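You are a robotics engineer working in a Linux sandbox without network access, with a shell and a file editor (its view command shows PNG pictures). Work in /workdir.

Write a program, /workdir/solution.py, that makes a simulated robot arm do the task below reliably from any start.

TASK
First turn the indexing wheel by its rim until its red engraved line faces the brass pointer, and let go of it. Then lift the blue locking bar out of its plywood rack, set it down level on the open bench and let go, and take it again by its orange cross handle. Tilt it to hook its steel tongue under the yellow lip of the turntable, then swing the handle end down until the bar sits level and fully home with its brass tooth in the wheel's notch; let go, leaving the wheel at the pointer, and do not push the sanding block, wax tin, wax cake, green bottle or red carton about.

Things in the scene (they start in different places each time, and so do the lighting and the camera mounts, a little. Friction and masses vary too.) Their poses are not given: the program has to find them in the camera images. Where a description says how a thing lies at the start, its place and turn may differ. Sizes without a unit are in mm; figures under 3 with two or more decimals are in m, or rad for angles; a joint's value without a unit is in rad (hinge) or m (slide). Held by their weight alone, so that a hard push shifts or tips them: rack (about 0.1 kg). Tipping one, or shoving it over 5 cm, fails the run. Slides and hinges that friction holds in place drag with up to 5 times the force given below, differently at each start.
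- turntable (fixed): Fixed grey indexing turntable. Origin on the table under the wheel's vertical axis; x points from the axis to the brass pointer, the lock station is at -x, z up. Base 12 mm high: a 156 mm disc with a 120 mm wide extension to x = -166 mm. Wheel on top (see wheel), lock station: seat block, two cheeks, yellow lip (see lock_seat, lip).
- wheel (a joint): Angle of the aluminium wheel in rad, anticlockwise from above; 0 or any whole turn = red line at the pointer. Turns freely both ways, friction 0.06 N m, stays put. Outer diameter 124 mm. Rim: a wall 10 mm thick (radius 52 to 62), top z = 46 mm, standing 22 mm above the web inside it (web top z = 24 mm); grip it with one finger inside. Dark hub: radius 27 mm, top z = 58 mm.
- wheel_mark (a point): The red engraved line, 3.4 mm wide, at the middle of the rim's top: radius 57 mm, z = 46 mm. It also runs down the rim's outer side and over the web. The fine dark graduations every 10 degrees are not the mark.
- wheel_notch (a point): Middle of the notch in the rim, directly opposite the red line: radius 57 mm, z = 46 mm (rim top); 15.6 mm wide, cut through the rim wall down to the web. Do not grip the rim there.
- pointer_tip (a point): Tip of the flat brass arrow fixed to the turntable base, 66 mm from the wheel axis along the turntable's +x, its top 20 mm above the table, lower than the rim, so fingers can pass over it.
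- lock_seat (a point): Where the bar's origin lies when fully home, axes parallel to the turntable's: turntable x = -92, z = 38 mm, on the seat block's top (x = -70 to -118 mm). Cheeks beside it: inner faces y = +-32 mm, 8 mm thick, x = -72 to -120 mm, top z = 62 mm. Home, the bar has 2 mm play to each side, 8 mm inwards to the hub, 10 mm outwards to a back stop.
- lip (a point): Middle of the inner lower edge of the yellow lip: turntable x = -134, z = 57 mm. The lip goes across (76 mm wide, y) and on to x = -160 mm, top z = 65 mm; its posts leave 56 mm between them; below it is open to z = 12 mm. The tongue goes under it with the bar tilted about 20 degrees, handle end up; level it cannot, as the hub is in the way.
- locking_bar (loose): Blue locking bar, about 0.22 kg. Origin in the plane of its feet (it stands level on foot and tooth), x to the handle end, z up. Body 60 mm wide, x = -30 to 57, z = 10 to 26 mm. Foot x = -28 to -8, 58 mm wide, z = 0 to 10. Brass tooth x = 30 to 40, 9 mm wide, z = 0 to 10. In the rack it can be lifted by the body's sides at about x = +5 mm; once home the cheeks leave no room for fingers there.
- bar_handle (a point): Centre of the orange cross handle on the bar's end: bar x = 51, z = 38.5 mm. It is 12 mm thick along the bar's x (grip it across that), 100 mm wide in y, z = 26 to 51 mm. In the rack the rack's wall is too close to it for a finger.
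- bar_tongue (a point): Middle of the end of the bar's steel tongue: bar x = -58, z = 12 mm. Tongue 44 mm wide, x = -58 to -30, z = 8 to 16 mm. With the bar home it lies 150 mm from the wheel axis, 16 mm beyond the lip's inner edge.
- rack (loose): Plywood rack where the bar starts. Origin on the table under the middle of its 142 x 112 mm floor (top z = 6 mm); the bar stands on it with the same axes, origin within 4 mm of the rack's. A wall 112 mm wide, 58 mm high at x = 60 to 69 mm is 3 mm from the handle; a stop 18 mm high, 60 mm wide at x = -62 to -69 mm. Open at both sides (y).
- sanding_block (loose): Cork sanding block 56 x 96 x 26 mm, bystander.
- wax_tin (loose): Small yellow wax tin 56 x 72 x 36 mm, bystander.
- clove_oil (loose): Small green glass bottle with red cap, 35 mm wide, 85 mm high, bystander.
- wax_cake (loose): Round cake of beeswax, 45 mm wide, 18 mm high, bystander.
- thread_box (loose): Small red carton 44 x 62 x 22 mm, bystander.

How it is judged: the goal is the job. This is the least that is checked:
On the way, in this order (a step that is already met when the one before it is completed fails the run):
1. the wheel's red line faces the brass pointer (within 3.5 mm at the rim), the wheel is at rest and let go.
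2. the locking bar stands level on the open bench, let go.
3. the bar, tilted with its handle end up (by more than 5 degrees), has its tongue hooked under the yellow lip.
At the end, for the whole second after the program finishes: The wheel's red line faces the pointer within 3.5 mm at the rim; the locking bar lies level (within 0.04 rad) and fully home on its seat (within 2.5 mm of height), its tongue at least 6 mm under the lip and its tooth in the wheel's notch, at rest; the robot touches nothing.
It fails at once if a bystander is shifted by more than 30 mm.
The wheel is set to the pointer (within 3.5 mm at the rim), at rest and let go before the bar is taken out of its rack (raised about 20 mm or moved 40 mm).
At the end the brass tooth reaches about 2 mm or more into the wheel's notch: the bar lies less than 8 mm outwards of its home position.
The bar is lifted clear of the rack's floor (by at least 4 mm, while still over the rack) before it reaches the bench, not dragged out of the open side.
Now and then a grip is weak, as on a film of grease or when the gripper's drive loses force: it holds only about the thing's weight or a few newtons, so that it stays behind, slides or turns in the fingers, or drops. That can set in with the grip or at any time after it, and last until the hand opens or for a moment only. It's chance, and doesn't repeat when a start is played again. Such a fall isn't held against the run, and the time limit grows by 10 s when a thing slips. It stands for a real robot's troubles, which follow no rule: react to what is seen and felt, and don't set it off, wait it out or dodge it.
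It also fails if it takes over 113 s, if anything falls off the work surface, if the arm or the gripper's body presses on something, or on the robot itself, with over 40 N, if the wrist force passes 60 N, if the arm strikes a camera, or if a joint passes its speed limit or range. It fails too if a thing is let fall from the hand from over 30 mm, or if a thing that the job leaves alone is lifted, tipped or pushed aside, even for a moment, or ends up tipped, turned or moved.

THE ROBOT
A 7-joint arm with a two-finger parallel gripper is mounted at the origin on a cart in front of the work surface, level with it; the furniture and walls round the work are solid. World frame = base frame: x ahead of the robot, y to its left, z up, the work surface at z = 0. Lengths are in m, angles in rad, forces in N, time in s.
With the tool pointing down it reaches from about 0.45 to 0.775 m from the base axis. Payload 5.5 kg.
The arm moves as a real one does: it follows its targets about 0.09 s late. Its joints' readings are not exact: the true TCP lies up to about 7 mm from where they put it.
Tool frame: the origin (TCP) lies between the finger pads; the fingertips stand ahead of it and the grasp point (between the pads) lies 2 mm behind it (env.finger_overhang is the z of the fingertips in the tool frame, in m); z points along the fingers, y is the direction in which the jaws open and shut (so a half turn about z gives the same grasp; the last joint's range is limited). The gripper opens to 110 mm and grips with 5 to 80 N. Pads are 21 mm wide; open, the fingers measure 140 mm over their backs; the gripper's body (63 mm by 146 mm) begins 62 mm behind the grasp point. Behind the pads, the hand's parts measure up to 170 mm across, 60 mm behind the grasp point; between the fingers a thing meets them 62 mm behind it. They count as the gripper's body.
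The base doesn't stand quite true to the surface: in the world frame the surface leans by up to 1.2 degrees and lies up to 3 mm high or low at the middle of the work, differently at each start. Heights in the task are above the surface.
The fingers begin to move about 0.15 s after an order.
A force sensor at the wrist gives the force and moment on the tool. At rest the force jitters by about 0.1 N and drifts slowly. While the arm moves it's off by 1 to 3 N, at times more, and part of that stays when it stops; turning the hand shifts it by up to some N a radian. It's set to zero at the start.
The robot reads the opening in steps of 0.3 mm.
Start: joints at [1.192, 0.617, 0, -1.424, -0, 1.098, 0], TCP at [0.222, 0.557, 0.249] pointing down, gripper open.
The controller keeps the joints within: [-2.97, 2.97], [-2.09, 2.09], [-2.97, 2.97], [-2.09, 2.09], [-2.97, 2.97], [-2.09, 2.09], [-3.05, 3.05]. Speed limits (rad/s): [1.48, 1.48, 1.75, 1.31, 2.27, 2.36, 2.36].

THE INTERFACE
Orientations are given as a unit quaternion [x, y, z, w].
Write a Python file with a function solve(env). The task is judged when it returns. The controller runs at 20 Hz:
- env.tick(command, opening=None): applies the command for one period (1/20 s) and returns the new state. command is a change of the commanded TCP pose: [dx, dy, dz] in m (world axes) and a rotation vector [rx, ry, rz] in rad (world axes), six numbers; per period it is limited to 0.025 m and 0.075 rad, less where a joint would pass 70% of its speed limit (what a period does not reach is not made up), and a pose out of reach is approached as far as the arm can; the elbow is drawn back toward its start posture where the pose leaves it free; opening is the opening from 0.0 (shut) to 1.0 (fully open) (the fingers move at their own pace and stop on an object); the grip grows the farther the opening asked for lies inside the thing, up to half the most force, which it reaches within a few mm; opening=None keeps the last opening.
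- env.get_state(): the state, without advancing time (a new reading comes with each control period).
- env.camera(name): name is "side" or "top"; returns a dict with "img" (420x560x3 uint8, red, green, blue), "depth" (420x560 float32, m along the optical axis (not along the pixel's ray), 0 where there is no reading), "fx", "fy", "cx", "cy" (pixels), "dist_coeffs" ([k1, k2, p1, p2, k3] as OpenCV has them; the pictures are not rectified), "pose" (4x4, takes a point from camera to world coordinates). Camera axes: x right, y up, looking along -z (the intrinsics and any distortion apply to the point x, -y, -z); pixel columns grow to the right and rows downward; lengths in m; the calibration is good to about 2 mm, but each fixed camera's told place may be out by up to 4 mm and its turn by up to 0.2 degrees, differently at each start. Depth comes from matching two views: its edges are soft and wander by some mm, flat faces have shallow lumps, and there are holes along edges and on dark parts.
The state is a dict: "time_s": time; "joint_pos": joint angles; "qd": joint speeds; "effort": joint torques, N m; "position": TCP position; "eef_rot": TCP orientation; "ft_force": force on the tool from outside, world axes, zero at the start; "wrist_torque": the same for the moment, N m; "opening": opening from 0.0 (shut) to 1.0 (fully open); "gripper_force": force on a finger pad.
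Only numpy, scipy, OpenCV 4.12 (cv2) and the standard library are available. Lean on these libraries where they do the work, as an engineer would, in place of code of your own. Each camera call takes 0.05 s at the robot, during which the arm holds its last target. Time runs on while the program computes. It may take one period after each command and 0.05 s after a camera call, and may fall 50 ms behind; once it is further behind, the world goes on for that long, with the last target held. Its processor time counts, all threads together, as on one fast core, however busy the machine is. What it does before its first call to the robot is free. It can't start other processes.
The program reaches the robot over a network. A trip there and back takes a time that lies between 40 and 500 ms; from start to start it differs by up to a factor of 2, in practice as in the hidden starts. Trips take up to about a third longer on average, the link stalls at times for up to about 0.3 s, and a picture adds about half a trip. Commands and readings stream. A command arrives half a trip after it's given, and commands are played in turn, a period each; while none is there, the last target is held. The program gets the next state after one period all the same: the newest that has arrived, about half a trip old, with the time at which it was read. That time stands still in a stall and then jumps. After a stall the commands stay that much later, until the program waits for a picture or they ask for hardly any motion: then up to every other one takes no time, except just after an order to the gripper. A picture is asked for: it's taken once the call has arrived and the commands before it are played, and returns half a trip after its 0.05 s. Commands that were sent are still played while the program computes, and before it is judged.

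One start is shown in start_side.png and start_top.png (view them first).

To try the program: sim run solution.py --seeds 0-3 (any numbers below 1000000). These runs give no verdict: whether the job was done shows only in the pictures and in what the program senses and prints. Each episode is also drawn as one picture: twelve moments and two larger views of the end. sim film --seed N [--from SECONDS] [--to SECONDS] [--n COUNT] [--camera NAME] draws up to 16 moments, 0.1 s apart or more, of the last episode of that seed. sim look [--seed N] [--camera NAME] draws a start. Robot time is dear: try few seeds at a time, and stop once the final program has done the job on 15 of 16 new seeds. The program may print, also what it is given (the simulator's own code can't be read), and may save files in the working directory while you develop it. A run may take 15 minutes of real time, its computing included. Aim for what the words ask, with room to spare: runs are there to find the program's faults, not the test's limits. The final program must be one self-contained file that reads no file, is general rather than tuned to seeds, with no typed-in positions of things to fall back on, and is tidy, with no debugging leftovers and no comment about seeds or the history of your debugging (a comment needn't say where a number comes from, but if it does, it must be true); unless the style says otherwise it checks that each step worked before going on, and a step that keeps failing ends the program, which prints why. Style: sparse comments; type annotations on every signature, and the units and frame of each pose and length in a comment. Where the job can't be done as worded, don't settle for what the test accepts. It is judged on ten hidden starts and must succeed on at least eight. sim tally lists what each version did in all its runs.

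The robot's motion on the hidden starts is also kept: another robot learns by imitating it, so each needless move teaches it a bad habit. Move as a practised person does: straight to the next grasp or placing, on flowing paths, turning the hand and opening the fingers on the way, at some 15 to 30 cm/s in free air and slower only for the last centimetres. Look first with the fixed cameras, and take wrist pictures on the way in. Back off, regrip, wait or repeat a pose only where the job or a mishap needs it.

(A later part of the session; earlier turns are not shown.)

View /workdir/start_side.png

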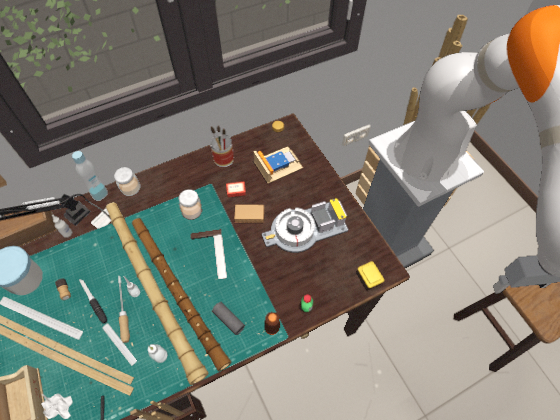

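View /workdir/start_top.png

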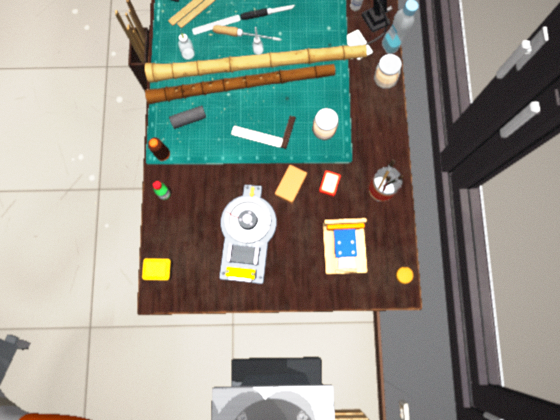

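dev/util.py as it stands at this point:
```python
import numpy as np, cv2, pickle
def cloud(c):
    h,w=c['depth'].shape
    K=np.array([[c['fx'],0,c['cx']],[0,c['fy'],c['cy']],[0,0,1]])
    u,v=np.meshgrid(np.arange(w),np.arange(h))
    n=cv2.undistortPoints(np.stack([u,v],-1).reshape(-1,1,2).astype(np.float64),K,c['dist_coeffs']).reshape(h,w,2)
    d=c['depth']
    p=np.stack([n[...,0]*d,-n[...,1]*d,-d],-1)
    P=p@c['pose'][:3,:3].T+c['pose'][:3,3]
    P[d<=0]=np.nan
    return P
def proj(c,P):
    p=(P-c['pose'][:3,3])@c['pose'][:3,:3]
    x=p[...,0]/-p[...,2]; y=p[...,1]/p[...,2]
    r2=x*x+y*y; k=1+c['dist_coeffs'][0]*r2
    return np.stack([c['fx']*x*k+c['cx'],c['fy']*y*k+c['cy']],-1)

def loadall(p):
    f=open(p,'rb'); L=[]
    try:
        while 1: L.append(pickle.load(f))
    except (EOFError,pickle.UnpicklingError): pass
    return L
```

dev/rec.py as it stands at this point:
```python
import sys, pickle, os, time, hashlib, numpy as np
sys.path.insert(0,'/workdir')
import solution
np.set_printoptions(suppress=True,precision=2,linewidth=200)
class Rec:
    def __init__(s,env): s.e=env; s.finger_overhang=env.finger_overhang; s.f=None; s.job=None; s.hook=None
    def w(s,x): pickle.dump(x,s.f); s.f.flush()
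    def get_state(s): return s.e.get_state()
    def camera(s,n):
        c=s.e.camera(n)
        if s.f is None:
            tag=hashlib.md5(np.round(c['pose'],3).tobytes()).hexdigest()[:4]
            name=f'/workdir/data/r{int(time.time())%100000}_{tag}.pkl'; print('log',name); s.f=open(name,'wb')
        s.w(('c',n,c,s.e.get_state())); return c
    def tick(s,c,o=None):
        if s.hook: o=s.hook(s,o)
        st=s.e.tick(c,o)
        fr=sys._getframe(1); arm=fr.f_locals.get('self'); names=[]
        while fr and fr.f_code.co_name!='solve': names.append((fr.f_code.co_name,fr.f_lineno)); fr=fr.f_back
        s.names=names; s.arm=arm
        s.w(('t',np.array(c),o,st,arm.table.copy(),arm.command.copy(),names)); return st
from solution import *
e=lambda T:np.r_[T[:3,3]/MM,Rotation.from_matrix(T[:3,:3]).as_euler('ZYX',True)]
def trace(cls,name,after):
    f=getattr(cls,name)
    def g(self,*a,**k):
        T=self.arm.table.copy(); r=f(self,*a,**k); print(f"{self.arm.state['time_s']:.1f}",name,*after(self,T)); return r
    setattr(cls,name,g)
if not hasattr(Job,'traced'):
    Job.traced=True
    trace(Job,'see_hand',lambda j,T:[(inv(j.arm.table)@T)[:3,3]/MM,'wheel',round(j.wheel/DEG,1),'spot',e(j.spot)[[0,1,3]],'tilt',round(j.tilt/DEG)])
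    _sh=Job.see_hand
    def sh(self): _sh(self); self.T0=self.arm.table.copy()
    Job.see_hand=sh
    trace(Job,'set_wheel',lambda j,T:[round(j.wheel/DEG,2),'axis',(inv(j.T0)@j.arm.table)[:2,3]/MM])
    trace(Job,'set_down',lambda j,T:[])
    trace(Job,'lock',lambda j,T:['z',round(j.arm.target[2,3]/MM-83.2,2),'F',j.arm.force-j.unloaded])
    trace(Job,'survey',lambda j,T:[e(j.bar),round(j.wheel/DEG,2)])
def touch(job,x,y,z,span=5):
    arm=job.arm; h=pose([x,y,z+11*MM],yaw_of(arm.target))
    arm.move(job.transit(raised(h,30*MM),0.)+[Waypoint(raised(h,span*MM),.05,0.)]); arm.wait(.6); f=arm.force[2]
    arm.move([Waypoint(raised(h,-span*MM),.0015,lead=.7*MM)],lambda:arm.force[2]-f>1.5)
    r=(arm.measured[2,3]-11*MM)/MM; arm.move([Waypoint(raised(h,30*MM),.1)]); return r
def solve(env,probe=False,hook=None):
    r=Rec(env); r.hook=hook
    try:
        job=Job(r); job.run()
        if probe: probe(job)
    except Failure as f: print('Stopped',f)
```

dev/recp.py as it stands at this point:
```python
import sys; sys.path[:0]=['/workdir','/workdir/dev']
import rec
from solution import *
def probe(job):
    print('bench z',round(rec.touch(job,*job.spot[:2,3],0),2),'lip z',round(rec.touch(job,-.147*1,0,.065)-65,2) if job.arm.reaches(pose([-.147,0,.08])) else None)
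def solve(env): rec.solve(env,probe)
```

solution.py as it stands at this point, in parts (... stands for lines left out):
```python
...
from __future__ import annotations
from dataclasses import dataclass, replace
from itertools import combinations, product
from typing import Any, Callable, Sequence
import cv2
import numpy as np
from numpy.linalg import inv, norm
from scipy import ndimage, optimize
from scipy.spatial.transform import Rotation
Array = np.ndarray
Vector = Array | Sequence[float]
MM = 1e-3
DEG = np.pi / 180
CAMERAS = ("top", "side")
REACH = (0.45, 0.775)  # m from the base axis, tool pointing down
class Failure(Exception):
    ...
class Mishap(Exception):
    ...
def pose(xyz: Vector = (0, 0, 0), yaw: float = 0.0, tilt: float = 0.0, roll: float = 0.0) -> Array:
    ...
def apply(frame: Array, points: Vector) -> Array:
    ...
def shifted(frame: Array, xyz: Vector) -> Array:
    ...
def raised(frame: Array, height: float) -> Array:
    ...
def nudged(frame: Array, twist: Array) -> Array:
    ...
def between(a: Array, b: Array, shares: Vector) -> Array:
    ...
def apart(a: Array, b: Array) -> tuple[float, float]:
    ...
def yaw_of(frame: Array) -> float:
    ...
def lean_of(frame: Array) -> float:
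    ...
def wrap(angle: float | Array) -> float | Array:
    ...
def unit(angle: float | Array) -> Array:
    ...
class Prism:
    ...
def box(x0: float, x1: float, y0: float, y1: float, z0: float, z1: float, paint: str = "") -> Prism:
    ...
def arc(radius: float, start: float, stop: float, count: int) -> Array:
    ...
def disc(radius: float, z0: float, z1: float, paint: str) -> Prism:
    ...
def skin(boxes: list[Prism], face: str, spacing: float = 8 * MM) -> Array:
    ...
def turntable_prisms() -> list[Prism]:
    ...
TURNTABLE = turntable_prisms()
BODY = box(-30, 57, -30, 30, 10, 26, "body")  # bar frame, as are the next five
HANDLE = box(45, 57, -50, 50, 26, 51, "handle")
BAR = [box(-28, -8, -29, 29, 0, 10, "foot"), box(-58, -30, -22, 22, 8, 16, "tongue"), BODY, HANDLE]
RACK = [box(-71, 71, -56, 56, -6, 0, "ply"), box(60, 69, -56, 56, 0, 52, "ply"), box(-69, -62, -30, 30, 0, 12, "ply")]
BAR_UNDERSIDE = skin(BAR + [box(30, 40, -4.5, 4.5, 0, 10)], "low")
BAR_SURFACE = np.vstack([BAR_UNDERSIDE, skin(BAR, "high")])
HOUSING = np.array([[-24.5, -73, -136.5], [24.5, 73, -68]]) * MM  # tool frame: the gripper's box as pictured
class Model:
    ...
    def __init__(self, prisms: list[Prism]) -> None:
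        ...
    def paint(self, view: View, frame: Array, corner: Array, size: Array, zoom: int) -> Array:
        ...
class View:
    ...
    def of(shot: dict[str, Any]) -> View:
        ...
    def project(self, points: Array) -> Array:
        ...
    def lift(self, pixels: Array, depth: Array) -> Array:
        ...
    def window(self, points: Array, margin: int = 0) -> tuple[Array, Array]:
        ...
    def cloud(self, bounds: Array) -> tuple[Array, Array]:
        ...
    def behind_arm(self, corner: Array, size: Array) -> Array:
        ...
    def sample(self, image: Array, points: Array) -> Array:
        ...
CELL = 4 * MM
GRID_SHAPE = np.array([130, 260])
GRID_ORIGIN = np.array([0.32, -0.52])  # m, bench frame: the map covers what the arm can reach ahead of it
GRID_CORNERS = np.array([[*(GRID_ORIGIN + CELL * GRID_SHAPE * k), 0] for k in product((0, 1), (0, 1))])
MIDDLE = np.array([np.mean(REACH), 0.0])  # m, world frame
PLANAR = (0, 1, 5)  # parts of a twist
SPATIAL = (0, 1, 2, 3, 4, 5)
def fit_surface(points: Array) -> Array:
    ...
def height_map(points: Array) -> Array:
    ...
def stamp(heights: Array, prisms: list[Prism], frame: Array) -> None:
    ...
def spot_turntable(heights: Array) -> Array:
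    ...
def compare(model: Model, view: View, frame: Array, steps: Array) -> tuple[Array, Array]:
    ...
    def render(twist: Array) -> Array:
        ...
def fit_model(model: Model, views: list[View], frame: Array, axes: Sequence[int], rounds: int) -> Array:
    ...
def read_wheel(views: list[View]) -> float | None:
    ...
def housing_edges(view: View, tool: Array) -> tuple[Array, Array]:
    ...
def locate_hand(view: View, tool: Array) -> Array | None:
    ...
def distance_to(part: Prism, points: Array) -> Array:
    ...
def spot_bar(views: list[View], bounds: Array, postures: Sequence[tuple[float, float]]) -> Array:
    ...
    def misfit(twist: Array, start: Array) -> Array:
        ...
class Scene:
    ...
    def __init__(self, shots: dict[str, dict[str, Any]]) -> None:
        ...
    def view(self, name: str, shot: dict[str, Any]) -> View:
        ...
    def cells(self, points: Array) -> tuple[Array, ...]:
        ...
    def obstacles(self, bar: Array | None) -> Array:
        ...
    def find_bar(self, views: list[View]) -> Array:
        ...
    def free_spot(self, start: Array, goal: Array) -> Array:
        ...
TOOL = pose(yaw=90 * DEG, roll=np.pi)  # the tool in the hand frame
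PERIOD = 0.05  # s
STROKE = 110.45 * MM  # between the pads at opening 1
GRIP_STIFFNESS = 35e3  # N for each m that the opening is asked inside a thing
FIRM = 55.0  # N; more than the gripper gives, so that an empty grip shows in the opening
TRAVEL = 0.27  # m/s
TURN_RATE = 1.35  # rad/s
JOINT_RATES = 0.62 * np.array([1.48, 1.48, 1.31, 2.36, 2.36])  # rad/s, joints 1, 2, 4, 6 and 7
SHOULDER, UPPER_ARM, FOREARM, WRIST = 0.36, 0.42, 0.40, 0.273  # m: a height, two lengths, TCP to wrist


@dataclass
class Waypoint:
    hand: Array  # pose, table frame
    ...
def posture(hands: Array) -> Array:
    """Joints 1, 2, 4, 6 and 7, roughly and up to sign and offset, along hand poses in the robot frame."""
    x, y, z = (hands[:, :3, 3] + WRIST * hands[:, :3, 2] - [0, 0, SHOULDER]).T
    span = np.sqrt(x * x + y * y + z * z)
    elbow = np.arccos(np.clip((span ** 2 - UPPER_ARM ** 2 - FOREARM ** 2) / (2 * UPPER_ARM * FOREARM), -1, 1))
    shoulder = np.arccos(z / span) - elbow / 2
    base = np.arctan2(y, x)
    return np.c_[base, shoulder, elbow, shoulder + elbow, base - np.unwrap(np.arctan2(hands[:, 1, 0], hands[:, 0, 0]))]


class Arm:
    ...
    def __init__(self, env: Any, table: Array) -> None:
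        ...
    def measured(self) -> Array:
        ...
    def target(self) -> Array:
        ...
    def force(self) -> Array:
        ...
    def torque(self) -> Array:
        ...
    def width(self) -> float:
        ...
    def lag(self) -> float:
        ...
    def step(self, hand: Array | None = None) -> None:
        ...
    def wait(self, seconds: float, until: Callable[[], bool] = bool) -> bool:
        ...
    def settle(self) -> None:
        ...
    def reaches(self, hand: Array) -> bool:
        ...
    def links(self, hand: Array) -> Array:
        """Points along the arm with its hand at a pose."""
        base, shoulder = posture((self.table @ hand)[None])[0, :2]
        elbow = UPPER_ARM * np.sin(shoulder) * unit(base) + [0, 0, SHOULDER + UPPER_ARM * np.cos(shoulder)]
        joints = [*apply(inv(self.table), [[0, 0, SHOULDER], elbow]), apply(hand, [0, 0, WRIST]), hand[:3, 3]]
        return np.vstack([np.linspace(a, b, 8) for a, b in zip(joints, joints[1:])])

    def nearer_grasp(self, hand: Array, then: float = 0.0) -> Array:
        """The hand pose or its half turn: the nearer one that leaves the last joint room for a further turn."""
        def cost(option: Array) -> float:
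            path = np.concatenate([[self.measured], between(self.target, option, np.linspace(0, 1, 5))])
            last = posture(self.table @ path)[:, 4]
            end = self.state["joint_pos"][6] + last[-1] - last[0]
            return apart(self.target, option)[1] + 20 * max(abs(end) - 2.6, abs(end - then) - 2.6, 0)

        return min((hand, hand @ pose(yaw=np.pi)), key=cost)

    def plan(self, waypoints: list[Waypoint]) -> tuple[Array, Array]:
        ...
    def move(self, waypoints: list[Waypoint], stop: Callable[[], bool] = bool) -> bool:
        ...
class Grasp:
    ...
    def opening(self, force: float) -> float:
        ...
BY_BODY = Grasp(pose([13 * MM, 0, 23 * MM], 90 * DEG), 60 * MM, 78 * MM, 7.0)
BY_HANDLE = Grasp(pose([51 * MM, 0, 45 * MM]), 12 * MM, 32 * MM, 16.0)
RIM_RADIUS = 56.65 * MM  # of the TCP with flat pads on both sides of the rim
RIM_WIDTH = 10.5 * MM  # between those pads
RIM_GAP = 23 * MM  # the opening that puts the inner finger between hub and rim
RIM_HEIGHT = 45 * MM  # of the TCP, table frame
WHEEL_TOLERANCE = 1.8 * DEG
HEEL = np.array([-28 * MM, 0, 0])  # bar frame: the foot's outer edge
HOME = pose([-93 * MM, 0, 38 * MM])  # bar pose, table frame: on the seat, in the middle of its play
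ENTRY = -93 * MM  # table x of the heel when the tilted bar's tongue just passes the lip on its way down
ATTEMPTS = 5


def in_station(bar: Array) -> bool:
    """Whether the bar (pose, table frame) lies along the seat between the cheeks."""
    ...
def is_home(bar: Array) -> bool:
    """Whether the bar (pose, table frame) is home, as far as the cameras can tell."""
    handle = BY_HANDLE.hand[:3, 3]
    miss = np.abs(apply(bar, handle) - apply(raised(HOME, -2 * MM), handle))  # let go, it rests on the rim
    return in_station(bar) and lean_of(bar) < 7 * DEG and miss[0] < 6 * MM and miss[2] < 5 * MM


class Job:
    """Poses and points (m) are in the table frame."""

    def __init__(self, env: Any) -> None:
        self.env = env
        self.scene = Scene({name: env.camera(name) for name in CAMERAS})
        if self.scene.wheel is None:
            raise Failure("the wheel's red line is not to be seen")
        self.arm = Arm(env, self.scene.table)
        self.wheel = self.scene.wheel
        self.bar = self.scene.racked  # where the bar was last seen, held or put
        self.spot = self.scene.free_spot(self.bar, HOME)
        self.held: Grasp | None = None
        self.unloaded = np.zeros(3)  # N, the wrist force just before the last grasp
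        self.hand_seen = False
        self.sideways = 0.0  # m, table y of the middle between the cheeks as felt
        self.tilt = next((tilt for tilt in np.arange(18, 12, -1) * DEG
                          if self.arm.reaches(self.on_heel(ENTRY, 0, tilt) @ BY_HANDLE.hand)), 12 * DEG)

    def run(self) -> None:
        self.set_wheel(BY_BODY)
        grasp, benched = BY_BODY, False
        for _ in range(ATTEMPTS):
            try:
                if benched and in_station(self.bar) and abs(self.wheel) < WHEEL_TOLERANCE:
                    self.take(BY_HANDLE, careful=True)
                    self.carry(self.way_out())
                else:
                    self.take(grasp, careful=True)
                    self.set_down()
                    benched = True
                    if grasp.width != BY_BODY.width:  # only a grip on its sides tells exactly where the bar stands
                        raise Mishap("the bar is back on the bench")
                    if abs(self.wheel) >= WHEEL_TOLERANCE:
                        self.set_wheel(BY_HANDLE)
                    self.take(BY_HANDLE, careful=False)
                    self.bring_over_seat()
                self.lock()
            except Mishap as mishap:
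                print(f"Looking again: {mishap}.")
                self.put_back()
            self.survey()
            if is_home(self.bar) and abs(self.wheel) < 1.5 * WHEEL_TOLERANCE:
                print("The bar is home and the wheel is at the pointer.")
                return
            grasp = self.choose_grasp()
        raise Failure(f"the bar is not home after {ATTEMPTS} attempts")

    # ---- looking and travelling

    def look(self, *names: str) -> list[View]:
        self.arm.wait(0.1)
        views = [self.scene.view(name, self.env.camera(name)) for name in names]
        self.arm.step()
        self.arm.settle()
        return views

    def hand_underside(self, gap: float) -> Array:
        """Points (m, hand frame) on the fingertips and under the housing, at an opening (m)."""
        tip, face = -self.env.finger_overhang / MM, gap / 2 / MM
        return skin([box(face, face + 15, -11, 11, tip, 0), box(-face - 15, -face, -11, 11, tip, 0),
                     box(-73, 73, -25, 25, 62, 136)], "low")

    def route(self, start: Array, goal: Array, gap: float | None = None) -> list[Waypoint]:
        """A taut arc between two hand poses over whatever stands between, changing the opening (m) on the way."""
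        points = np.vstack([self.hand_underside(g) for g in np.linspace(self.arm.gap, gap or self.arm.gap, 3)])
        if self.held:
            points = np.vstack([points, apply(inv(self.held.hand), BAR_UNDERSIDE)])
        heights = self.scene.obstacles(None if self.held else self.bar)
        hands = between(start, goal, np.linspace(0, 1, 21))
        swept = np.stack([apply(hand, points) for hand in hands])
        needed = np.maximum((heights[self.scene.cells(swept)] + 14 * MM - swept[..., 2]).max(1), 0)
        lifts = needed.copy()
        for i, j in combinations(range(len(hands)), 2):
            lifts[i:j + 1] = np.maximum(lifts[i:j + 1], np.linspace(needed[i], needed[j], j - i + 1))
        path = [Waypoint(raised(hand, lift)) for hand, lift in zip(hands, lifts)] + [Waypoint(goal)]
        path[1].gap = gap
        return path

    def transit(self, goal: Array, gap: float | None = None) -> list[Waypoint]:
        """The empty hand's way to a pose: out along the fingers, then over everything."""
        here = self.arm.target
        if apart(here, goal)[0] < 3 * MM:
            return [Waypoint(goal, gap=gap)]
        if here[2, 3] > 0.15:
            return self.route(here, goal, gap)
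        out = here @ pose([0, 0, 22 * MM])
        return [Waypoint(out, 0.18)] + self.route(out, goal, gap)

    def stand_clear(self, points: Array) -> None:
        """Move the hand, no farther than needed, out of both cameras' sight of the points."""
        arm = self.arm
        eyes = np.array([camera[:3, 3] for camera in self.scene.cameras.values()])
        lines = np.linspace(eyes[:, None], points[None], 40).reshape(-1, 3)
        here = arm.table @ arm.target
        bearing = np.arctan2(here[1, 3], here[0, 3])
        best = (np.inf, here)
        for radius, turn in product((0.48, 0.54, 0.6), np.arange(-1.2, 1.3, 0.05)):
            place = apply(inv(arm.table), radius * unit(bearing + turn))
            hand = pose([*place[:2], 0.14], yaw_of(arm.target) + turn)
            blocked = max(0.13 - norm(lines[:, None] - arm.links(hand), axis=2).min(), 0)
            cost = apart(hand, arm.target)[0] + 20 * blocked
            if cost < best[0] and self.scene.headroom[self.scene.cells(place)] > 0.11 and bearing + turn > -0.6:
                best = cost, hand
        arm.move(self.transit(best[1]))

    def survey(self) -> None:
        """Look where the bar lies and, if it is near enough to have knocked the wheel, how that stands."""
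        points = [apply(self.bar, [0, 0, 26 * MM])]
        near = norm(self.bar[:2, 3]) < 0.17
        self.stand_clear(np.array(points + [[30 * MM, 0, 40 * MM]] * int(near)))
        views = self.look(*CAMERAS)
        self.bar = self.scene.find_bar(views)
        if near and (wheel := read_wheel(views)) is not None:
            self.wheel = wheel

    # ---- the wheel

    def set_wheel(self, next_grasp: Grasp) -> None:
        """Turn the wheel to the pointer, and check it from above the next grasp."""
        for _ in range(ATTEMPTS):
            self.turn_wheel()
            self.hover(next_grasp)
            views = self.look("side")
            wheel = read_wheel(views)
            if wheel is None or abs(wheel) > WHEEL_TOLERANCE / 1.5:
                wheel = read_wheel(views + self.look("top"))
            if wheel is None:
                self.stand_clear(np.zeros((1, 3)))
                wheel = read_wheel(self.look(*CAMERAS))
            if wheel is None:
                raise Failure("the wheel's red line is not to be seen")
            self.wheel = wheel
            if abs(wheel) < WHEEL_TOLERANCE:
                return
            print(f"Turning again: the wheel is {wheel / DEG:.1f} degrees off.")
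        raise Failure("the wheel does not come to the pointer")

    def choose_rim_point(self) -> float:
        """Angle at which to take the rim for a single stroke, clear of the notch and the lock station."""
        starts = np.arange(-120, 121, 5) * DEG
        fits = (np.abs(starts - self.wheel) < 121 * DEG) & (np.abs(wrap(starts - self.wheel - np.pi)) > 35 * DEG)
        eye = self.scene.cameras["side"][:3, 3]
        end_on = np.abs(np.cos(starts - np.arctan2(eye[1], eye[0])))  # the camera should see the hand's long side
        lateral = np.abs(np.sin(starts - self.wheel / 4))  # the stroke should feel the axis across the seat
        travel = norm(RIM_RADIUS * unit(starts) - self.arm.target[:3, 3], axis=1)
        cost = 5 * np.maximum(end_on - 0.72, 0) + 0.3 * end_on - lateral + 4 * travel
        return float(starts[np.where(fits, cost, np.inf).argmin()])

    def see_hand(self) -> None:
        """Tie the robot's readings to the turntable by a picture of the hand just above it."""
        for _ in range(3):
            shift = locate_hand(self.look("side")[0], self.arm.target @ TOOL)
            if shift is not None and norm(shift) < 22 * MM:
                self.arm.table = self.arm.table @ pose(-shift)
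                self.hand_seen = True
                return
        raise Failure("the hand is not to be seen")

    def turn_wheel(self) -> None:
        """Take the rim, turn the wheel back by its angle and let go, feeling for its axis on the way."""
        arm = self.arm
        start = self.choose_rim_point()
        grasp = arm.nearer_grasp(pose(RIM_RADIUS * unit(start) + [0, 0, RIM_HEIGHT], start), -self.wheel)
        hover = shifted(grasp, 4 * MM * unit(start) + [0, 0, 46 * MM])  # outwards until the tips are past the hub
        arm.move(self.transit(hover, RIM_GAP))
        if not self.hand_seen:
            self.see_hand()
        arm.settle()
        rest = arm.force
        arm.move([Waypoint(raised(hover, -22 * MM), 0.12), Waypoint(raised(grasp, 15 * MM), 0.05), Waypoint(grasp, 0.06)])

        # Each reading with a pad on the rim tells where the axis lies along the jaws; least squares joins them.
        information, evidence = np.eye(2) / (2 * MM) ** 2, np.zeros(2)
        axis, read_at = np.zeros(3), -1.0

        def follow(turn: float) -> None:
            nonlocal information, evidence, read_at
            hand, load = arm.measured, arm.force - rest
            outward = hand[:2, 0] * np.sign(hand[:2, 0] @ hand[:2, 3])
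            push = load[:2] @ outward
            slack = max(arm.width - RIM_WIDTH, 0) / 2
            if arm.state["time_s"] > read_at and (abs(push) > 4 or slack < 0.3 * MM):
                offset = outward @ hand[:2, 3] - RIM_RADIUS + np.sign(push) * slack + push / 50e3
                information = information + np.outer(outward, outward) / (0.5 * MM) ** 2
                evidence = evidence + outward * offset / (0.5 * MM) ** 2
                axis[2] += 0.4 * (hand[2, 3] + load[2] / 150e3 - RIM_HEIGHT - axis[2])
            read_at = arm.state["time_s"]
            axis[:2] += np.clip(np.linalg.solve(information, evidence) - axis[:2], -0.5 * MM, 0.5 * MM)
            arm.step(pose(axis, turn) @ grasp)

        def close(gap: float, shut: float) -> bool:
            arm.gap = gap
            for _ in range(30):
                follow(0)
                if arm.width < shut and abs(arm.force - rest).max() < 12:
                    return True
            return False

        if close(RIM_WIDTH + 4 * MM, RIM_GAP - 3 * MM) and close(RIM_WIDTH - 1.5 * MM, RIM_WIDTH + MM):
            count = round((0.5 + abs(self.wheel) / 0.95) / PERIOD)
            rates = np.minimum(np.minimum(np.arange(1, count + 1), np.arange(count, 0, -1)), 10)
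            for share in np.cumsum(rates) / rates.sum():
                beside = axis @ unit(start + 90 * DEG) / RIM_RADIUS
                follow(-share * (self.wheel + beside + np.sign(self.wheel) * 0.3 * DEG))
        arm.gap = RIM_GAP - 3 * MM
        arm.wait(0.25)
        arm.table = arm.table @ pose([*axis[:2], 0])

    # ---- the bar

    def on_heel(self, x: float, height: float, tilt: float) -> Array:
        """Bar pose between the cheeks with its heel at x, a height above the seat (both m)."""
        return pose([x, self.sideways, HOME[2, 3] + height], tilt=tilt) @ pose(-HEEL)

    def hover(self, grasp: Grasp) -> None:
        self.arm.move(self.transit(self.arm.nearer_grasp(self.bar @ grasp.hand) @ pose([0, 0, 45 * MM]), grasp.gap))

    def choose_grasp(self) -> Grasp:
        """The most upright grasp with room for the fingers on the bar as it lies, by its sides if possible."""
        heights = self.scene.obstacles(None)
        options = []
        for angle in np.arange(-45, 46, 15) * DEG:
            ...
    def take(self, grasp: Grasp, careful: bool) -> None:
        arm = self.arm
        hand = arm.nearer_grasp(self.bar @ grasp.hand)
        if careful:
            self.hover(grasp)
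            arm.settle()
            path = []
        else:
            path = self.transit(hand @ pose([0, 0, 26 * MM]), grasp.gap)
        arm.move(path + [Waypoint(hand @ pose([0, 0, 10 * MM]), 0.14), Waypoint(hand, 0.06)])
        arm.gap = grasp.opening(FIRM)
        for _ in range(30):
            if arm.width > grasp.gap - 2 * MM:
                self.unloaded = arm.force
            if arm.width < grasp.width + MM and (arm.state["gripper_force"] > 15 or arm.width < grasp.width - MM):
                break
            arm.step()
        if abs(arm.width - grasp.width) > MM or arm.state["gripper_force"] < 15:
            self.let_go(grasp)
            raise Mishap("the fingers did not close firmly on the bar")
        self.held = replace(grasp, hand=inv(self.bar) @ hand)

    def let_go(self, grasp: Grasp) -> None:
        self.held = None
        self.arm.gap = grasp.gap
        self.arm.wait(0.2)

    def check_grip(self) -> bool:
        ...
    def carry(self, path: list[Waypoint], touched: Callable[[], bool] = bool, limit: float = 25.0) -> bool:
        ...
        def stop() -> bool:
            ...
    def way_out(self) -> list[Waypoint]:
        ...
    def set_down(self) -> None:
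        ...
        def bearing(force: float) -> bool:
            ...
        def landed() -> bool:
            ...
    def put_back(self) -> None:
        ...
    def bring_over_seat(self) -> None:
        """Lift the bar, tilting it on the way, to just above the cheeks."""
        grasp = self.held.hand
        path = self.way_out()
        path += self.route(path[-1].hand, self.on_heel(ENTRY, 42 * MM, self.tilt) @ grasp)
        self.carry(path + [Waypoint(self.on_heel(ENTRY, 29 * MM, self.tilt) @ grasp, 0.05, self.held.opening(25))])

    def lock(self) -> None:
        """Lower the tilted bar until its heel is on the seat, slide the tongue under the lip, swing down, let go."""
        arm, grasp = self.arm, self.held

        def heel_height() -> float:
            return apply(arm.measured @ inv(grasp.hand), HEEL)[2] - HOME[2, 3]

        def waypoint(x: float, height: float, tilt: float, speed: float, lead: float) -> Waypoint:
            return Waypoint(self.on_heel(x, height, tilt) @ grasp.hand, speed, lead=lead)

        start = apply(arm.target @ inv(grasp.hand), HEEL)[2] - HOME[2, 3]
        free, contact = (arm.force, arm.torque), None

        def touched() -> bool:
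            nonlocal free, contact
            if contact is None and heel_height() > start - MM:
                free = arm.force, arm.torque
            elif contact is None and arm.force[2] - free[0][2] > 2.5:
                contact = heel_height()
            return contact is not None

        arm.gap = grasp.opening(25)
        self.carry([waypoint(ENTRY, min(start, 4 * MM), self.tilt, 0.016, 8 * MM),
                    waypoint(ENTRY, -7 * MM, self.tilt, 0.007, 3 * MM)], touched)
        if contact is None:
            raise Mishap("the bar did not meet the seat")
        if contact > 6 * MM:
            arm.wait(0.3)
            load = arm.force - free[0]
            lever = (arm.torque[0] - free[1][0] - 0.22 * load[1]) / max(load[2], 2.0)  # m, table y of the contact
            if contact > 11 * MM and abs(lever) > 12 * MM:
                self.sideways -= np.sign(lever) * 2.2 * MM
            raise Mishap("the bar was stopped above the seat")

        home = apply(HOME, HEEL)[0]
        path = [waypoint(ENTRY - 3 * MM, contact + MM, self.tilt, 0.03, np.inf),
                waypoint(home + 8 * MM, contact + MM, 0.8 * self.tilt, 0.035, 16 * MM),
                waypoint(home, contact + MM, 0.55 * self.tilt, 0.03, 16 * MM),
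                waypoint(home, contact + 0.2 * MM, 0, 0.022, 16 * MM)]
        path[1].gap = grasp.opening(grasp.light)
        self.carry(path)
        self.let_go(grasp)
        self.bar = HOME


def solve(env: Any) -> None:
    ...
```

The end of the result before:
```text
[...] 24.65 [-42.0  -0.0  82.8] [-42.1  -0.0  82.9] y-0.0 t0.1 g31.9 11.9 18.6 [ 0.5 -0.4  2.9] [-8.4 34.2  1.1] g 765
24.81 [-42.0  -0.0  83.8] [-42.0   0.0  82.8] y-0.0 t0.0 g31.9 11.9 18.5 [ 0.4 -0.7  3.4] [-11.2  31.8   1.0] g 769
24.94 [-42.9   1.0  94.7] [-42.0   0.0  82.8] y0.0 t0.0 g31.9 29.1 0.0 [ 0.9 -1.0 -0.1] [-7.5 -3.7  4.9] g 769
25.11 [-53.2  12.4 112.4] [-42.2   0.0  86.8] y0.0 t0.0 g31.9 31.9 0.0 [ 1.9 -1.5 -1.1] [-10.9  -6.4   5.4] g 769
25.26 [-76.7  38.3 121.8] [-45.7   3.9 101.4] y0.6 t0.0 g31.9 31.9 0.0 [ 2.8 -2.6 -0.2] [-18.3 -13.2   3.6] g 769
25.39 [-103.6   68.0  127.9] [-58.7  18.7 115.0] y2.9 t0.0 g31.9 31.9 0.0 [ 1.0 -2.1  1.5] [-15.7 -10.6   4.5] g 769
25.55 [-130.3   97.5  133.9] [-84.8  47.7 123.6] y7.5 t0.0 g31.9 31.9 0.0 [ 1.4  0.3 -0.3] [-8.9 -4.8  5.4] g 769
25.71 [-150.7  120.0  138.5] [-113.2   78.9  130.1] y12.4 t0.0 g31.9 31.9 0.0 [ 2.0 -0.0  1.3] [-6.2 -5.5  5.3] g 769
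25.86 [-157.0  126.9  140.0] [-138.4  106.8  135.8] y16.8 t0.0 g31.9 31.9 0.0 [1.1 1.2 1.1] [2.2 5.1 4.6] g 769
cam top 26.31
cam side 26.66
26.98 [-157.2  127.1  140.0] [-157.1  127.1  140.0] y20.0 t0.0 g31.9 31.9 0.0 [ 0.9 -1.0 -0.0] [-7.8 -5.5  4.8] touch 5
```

```bash
cd /workdir; cat > dev/qd.py <<'EOF'
import sys,glob,os; sys.path[:0]=['dev','.']
from util import loadall
import numpy as np, itertools
np.set_printoptions(suppress=True,precision=2,linewidth=200)
lim=np.array([1.48,1.48,1.75,1.31,2.27,2.36,2.36])
for f in sorted(glob.glob('data/r*.pkl'),key=os.path.getmtime)[-int(sys.argv[1]):]:
    L=[l for l in loadall(f) if l[0]=='t']; print(f)
    key=lambda l:'/'.join(n[0] for n in l[6][::-1] if n[0] not in('g','run','step','move','wait','sh','follow','close','carry','settle','look'))
    for k,g in itertools.groupby(L,key):
        g=list(g); q=np.array([l[3]['qd'] for l in g]); p=np.array([l[3]['joint_pos'] for l in g]); F=np.array([l[3]['ft_force'] for l in g])
        print(f"  {g[0][3]['time_s']:5.1f} {k:34s}",(abs(q)/lim).max(0),'q4 %.2f q6 %.2f q7 %.2f F %.0f'%(abs(p[:,3]).max(),p[:,5].min(),abs(p[:,6]).max(),np.linalg.norm(F,axis=1).max()))
EOF
python3 dev/qd.py 3
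```

```text
data/r16471_d824.pkl
    1.0 set_wheel/turn_wheel               [0.31 0.16 0.07 0.34 0.05 0.14 0.06] q4 1.77 q6 0.71 q7 0.15 F 4
    3.2 set_wheel/turn_wheel/see_hand      [0.19 0.1  0.01 0.09 0.01 0.01 0.01] q4 1.72 q6 0.70 q7 0.15 F 3
    3.7 set_wheel/turn_wheel               [0.07 0.1  0.11 0.13 0.1  0.08 0.33] q4 1.71 q6 0.60 q7 0.82 F 21
    7.6 set_wheel/hover                    [0.4  0.19 0.08 0.25 0.07 0.07 0.3 ] q4 1.70 q6 0.67 q7 0.86 F 4
   10.1 set_wheel                          [0.2  0.08 0.03 0.19 0.03 0.05 0.17] q4 1.52 q6 0.76 q7 0.41 F 3
   11.1 take/hover                         [0. 0. 0. 0. 0. 0. 0.] q4 1.50 q6 0.77 q7 0.41 F 1
   11.5 take                               [0.01 0.13 0.01 0.02 0.   0.07 0.  ] q4 1.50 q6 0.70 q7 0.41 F 2
   12.9 set_down                           [0.31 0.19 0.01 0.35 0.01 0.11 0.17] q4 1.78 q6 0.52 q7 0.42 F 13
   14.8 set_down/let_go                    [0.   0.02 0.   0.01 0.   0.01 0.  ] q4 1.77 q6 0.52 q7 0.19 F 11
   15.0 take                               [0.16 0.2  0.18 0.08 0.15 0.13 0.49] q4 1.78 q6 0.52 q7 1.18 F 12
   17.6 bring_over_seat                    [0.62 0.27 0.2  0.36 0.09 0.15 0.35] q4 2.02 q6 0.33 q7 1.95 F 5
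   19.6 lock                               [0.18 0.08 0.13 0.16 0.03 0.15 0.07] q4 2.03 q6 0.24 q7 2.07 F 13
   24.5 lock/let_go                        [0.06 0.05 0.04 0.1  0.01 0.07 0.02] q4 1.84 q6 0.59 q7 1.94 F 3
   24.7 survey/stand_clear                 [0.29 0.19 0.08 0.13 0.06 0.08 0.05] q4 1.90 q6 0.61 q7 2.00 F 4
   25.9 survey                             [0.19 0.04 0.06 0.   0.04 0.02 0.03] q4 1.90 q6 0.68 q7 2.01 F 2
   27.0 probe/touch                        [0.4  0.2  0.03 0.25 0.02 0.11 0.25] q4 2.02 q6 0.48 q7 2.01 F 21
data/r16471_2853.pkl
    1.0 set_wheel/turn_wheel               [0.32 0.17 0.08 0.35 0.04 0.13 0.06] q4 1.80 q6 0.72 q7 0.16 F 4
    3.5 set_wheel/turn_wheel/see_hand      [0.14 0.08 0.02 0.09 0.01 0.   0.01] q4 1.71 q6 0.72 q7 0.16 F 3
    3.9 set_wheel/turn_wheel               [0.07 0.09 0.1  0.13 0.09 0.07 0.33] q4 1.70 q6 0.63 q7 1.63 F 12
    9.0 set_wheel/hover                    [0.19 0.17 0.11 0.12 0.08 0.08 0.35] q4 1.59 q6 0.77 q7 2.26 F 4
   10.5 set_wheel                          [0.19 0.05 0.07 0.01 0.07 0.01 0.33] q4 1.59 q6 0.79 q7 2.46 F 2
   11.1 take/hover                         [0.06 0.02 0.07 0.   0.06 0.01 0.04] q4 1.59 q6 0.78 q7 2.48 F 1
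   11.5 take                               [0.07 0.13 0.09 0.01 0.06 0.09 0.04] q4 1.59 q6 0.69 q7 2.57 F 3
   12.8 set_down                           [0.28 0.14 0.05 0.23 0.04 0.05 0.09] q4 1.62 q6 0.68 q7 2.75 F 13
   14.7 set_down/let_go                    [0.03 0.01 0.04 0.   0.03 0.01 0.02] q4 1.47 q6 0.73 q7 2.76 F 12
   14.9 take                               [0.14 0.18 0.19 0.09 0.16 0.11 0.49] q4 1.48 q6 0.72 q7 2.77 F 12
   17.5 bring_over_seat                    [0.61 0.3  0.2  0.53 0.09 0.19 0.34] q4 2.00 q6 0.37 q7 2.24 F 6
   19.8 lock                               [0.19 0.09 0.15 0.16 0.07 0.15 0.11] q4 2.02 q6 0.28 q7 2.25 F 10
   24.6 lock/let_go                        [0.02 0.02 0.01 0.04 0.01 0.03 0.02] q4 1.82 q6 0.64 q7 2.03 F 3
   24.8 survey/stand_clear                 [0.29 0.18 0.09 0.11 0.05 0.09 0.04] q4 1.87 q6 0.64 q7 2.02 F 4
   26.0 survey                             [0.11 0.02 0.03 0.01 0.01 0.02 0.01] q4 1.87 q6 0.73 q7 1.96 F 3
   26.9 probe/touch                        [0.28 0.31 0.02 0.36 0.01 0.06 0.17] q4 1.87 q6 0.68 q7 1.96 F 13
data/r16471_1f5d.pkl
    1.1 set_wheel/turn_wheel               [0.31 0.19 0.06 0.32 0.03 0.13 0.11] q4 1.74 q6 0.75 q7 0.42 F 3
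    3.7 set_wheel/turn_wheel/see_hand      [0.17 0.12 0.01 0.16 0.   0.01 0.02] q4 1.58 q6 0.75 q7 0.43 F 3
    4.2 set_wheel/turn_wheel               [0.08 0.1  0.1  0.14 0.09 0.07 0.34] q4 1.56 q6 0.67 q7 0.64 F 25
    8.4 set_wheel/hover                    [0.39 0.21 0.09 0.35 0.07 0.1  0.31] q4 1.69 q6 0.66 q7 0.69 F 6
   10.5 set_wheel                          [0.25 0.05 0.04 0.04 0.03 0.01 0.2 ] q4 1.69 q6 0.65 q7 0.36 F 3
   11.1 take/hover                         [0. 0. 0. 0. 0. 0. 0.] q4 1.68 q6 0.65 q7 0.36 F 1
   11.5 take                               [0.   0.15 0.   0.03 0.   0.08 0.  ] q4 1.68 q6 0.58 q7 0.36 F 1
   12.9 set_down                           [0.31 0.2  0.02 0.22 0.02 0.1  0.11] q4 1.80 q6 0.49 q7 0.37 F 11
   14.8 set_down/let_go                    [0.   0.02 0.   0.01 0.   0.01 0.  ] q4 1.79 q6 0.49 q7 0.22 F 12
   15.0 take                               [0.15 0.22 0.17 0.08 0.15 0.14 0.48] q4 1.80 q6 0.49 q7 1.56 F 13
   17.6 bring_over_seat                    [0.48 0.3  0.17 0.22 0.06 0.2  0.24] q4 1.87 q6 0.34 q7 1.60 F 5
   19.2 lock                               [0.04 0.09 0.04 0.19 0.03 0.17 0.04] q4 1.88 q6 0.26 q7 1.44 F 10
   24.1 lock/let_go                        [0.01 0.05 0.01 0.09 0.01 0.07 0.01] q4 1.65 q6 0.68 q7 1.44 F 4
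   24.3 survey/stand_clear                 [0.28 0.17 0.07 0.14 0.05 0.07 0.04] q4 1.72 q6 0.69 q7 1.51 F 4
   25.6 survey                             [0.19 0.02 0.04 0.01 0.03 0.02 0.03] q4 1.72 q6 0.75 q7 1.52 F 3
   26.7 probe/touch                        [0.4  0.26 0.02 0.2  0.01 0.26 0.23] q4 1.97 q6 0.44 q7 1.52 F 24
```

```bash
cd /workdir; python3 - <<'EOF'
s=open('solution.py').read()
def rep(a,b,n=1):
    global s
    assert s.count(a)>=1,a
    s=s.replace(a,b)
rep("JOINT_RATES = 0.62 * np.array([1.48, 1.48, 1.31, 2.36, 2.36])  # rad/s, joints 1, 2, 4, 6 and 7","JOINT_RATES = np.array([0.53, 0.85, 0.7, 1.3, 1.45])  # rad/s, joints 1, 2, 4, 6 and 7: below where moves are cut short")
rep('''    """Joints 1, 2, 4, 6 and 7, roughly and up to sign and offset, along hand poses in the robot frame."""''','''    """Joints 1, 2, 4, 6 and 7, roughly (4 and 6 up to sign and offset), along hand poses in the robot frame."""''')
rep('''    return np.c_[base, shoulder, elbow, shoulder + elbow, base - np.unwrap(np.arctan2(hands[:, 1, 0], hands[:, 0, 0]))]''','''    last = base + np.pi / 2 - np.unwrap(np.arctan2(hands[:, 1, 0], hands[:, 0, 0]))
    return np.c_[base, shoulder, elbow, shoulder + elbow, last]''')
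i=s.index("    def nearer_grasp"); j=s.index("    def plan(")
s=s[:i]+'''    def nearer_grasp(self, hand: Array, motion: Array) -> Array:
        """The hand pose or its half turn: the nearer one that leaves the last joint room for a motion after it."""
        def cost(option: Array) -> float:
            shares = np.linspace(0, 1, 5)
            path = np.concatenate([between(self.target, option, shares), between(option, motion @ option, shares)])
            last = posture(self.table @ path)[:, 4]
            last += 2 * np.pi * round((self.state["joint_pos"][6] - last[0]) / (2 * np.pi))
            return apart(self.target, option)[1] + 20 * max(np.abs(last[4:]).max() - 2.7, 0)

        return min((hand, hand @ pose(yaw=np.pi)), key=cost)

'''+s[j:]
rep('''        grasp = arm.nearer_grasp(pose(RIM_RADIUS * unit(start) + [0, 0, RIM_HEIGHT], start), -self.wheel)''','''        grasp = arm.nearer_grasp(pose(RIM_RADIUS * unit(start) + [0, 0, RIM_HEIGHT], start), pose(yaw=-self.wheel))''')
rep('''        if apart(here, goal)[0] < 3 * MM:
            return [Waypoint(goal, gap=gap)]
''','')
rep('''    def hover(self, grasp: Grasp) -> None:
        self.arm.move(self.transit(self.arm.nearer_grasp(self.bar @ grasp.hand) @ pose([0, 0, 45 * MM]), grasp.gap))
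''','''    def hand_for(self, grasp: Grasp) -> Array:
        """Hand pose for a grasp of the bar where it lies."""
        goal = self.spot if grasp.width == BY_BODY.width else HOME
        return self.arm.nearer_grasp(self.bar @ grasp.hand, goal @ inv(self.bar))

    def hover(self, grasp: Grasp) -> None:
        above = self.hand_for(grasp) @ pose([0, 0, 45 * MM])
        if not np.allclose(self.arm.target, above, atol=MM):
            self.arm.move(self.transit(above, grasp.gap))
''')
rep("        hand = arm.nearer_grasp(self.bar @ grasp.hand)\n","        hand = self.hand_for(grasp)\n")
i=s.index("        arm.gap = grasp.opening(FIRM)\n        for _ in range(30):"); j=s.index("    def let_go")
s=s[:i]+'''        for _ in range(3):
            arm.gap = grasp.opening(FIRM)
            arm.wait(1.5, lambda: arm.width < grasp.width + MM)
            if arm.wait(0.25, lambda: arm.state["gripper_force"] > 20) and abs(arm.width - grasp.width) < MM:
                self.held = replace(grasp, hand=inv(self.bar) @ hand)
                return
            missed = abs(arm.width - grasp.width) > MM
            self.let_go(grasp)
            if missed:
                raise Mishap("the fingers did not close on the bar")
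            print("Gripping again: the grip is weak.")
            arm.wait(1.0, lambda: arm.width > grasp.width + 4 * MM)
        raise Mishap("the grip stays weak")

'''+s[j:]
rep('''            arm.gap = grasp.opening(FIRM)
            arm.wait(1.5, lambda: arm.width < grasp.width + MM)
''','''            arm.gap = grasp.opening(FIRM)
            arm.wait(0.25)
            self.unloaded = arm.force
            arm.wait(1.5, lambda: arm.width < grasp.width + MM)
''')
rep('''0.05, self.held.opening(25))])
''','''0.05, self.held.opening(25))])
        self.arm.settle()
''')
rep('''        self.carry([waypoint(ENTRY, min(start, 4 * MM), self.tilt, 0.016, 8 * MM),
''','''        self.carry([waypoint(ENTRY, min(start, 26 * MM), self.tilt, 0.02, 8 * MM),
                    waypoint(ENTRY, min(start, 4 * MM), self.tilt, 0.017, 8 * MM),
''')
rep("HOME = pose([-93 * MM, 0, 38 * MM])  # bar pose, table frame: on the seat, in the middle of its play","HOME = pose([-92 * MM, 0, 38 * MM])  # bar pose, table frame")
rep('''            self.turn_wheel()
            self.hover(next_grasp)
            views = self.look("side")
            wheel = read_wheel(views)
            if wheel is None or abs(wheel) > WHEEL_TOLERANCE / 1.5:
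                wheel = read_wheel(views + self.look("top"))
''','''            wheel = None
            if self.turn_wheel():
                self.hover(next_grasp)
                views = self.look("side")
                wheel = read_wheel(views)
                if wheel is None or abs(wheel) > 0.8 * WHEEL_TOLERANCE:
                    wheel = read_wheel(views + self.look("top"))
''')
rep('''    def turn_wheel(self) -> None:
        """Take the rim, turn the wheel back by its angle and let go, feeling for its axis on the way."""''','''    def turn_wheel(self) -> bool:
        """Take the rim, turn the wheel back by its angle and let go. False if the grip was felt to fail."""''')
i=s.index("        if close(RIM_WIDTH + 4"); j=s.index("    # ---- the bar")
s=s[:i]+'''        firm = close(RIM_WIDTH + 4 * MM, RIM_GAP - 3 * MM) and close(RIM_WIDTH - 1.5 * MM, RIM_WIDTH + MM)
        count = round((0.5 + abs(self.wheel) / 1.0) / PERIOD)
        rates = np.minimum(np.minimum(np.arange(1, count + 1), np.arange(count, 0, -1)), 10)
        for tick, share in enumerate(np.cumsum(rates) / rates.sum()):
            firm = firm and (tick < 3 or arm.state["gripper_force"] > 10) and norm(arm.force - rest) < 40
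            if not firm:
                break
            beside = axis @ unit(start + 90 * DEG) / RIM_RADIUS  # the rim was taken this far round from where meant
            follow(-share * (self.wheel + beside))
        arm.gap = RIM_GAP - 3 * MM
        arm.wait(0.25)
        arm.table = arm.table @ pose([*axis[:2], 0])
        return firm

'''+s[j:]
open('solution.py','w').write(s)
s=open('dev/rec.py').read()
s=s.replace("job=Job(r); job.run()","job=r.job=Job(r); job.run()")
s+='''
def injector(faults):
    """faults: list of (phase, condition(job), opening mm, ticks or None until the hand opens) or callables, in order"""
    st={'on':None}; faults=list(faults)
    def hook(r,o):
        names=[n[0] for n in getattr(r,'names',[])]
        if st['on'] is None and faults and faults[0][0] in names and faults[0][1](r.job):
            f=faults.pop(0); print(f"{r.job.arm.state['time_s']:.1f} INJECT",f[0],e(r.job.bar))
            if callable(f[2]): f[2](r.job)
            else: st['on']=[f[2],f[3] or 10**6]
        if st['on']:
            g,n=st['on']; st['on'][1]-=1
            if n<=0 or o*STROKE>(g+3)*MM: st['on']=None
            else: return g*MM/STROKE
        return o
    return hook
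'''
open('dev/rec.py','w').write(s)
H='''import sys; sys.path[:0]=['/workdir','/workdir/dev']
import rec
from solution import *
def solve(env): rec.solve(env,None,rec.injector(F))
'''
open('dev/fa.py','w').write(H+'''F=[('follow',lambda j:j.arm.target[0,3]>.015,10.9,None),
('set_down',lambda j:True,60.2,14),
('bring_over_seat',lambda j:True,lambda j:setattr(j,'sideways',.0032) or None,0)]
''')
open('dev/fb.py','w').write(H+'''F=[('set_down',lambda j:norm(j.arm.target[:2,3]-j.scene.racked[:2,3])>.05,60.3,8),
('lock',lambda j:j.bar[2,3]<.062,13.5,8)]
''')
open('dev/fc.py','w').write(H+'''F=[('bring_over_seat',lambda j:abs(j.arm.target[1,3])<.09,13.5,8)]
''')
EOF
sim run dev/fa.py --seeds 6; sim run dev/fb.py --seeds 7;  sim run dev/fc.py --seeds 8
```

```text
seed 6: ran (102.93 s, 1.88 s of it while the program computed)
  peaks (forces smoothed over 0.04 s; joint_speed as a share of its limit): {'wrist_N': 52.42, 'joint_speed': 0.54}
  printed:
    log /workdir/data/r16667_a820.pkl
    4.1 see_hand [ 3.    5.08 -1.06] wheel 158.8 spot [ -81.12 -246.02    0.  ] tilt 18
    7.2 INJECT follow [ -71.21 -474.48    6.     -2.52    0.      0.  ]
    Turning again: the wheel is 82.1 degrees off.
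    19.5 set_wheel 0.96 axis [-1.91  0.41]
    21.1 INJECT set_down [ -71.23 -474.43    5.99   -2.52    0.      0.  ]
    Looking again: the bar slipped out of the fingers.
    25.2 survey [ -72.75 -478.12    6.     -3.14    0.      0.  ] 0.96
    32.1 set_down
    34.8 INJECT bring_over_seat [ -81.19 -246.01    0.03    0.      0.01    0.  ]
    Looking again: the bar was stopped above the seat.
    42.1 set_down
    44.4 survey [ -78.97 -249.8     0.      0.49    0.      0.  ] 0.96
    49.8 set_down
    Looking again: the bar was stopped above the seat.
    59.1 set_down
    61.3 survey [ -79.53 -249.44    0.      0.34    0.      0.  ] 0.96
    66.3 set_down
    Looking again: the bar met something.
    80.6 set_down
    82.8 survey [ -79.45 -250.2     0.      0.62    0.      0.  ] 0.96
    88.2 set_down
    Looking again: the bar was stopped above the seat.
    98.8 set_down
    101.3 survey [ -79.5  -249.5     0.      0.43    0.      0.  ] 0.96
    Stopped the bar is not home after 5 attempts
seed 6 drawn, picture: /workdir/pics/film_15_6.png
1 run
seed 7: ran (40.16 s, 1.24 s of it while the program computed)
  peaks (forces smoothed over 0.04 s; joint_speed as a share of its limit): {'wrist_N': 15.72, 'joint_speed': 0.58}
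  printed:
    log /workdir/data/r16852_80c4.pkl
    4.0 see_hand [2.08 5.62 2.09] wheel 88.6 spot [ -39.77 -177.56   10.  ] tilt 18
    11.0 set_wheel -0.61 axis [-1.54  0.88]
    13.3 INJECT set_down [  27.96 -388.9     8.48   10.66    0.02    0.01]
    Looking again: the bar did not stand on the bench as expected.
    17.5 survey [ -13.79 -282.17    0.     11.55    0.      0.  ] -0.61
    22.1 set_down
    27.8 INJECT lock [-66.49  -0.06  61.5    0.   -17.99  -0.01]
    Looking again: the bar was stopped above the seat.
    While putting the bar back: the bar slipped out of the fingers.
    31.7 survey [ -63.59    4.05   35.18 -127.92    6.58   23.2 ] -0.2
    Looking again: the fingers did not close on the bar.
    38.5 survey [-61.23  -8.72  32.15 113.97  17.85 -21.79] -0.24
    Stopped the bar lies so that the hand cannot take it
seed 7 drawn, picture: /workdir/pics/film_16_7.png
1 run
seed 8: ran (55.02 s, 1.21 s of it while the program computed)
  peaks (forces smoothed over 0.04 s; joint_speed as a share of its limit): {'wrist_N': 49.6, 'joint_speed': 0.54}
  printed:
    log /workdir/data/r16933_fe65.pkl
    4.1 see_hand [1.96 0.27 3.52] wheel 147.3 spot [-142.4  -229.35  -30.  ] tilt 18
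    12.2 set_wheel -0.31 axis [-0.46  0.75]
    15.7 set_down
    19.5 INJECT bring_over_seat [-121.74 -162.27   44.13  -21.29   -5.26    0.98]
    Looking again: the bar did not meet the seat.
    While putting the bar back: the bar slipped out of the fingers.
    28.1 survey [-89.4  -23.2   59.21 -11.13  13.89 -32.39] 0.29
    33.9 set_down
    Looking again: the bar is back on the bench.
    35.9 survey [-141.33 -230.38    0.    -29.89    0.      0.  ] 0.29
    40.9 set_down
    51.3 lock z -0.55 F [-0.22  0.84  1.81]
    53.4 survey [-83.96  -0.9   91.34 172.57  -5.3  175.57] 0.2
    Stopped the bar lies so that the hand cannot take it
seed 8 drawn, picture: /workdir/pics/film_17_8.png
1 run
```

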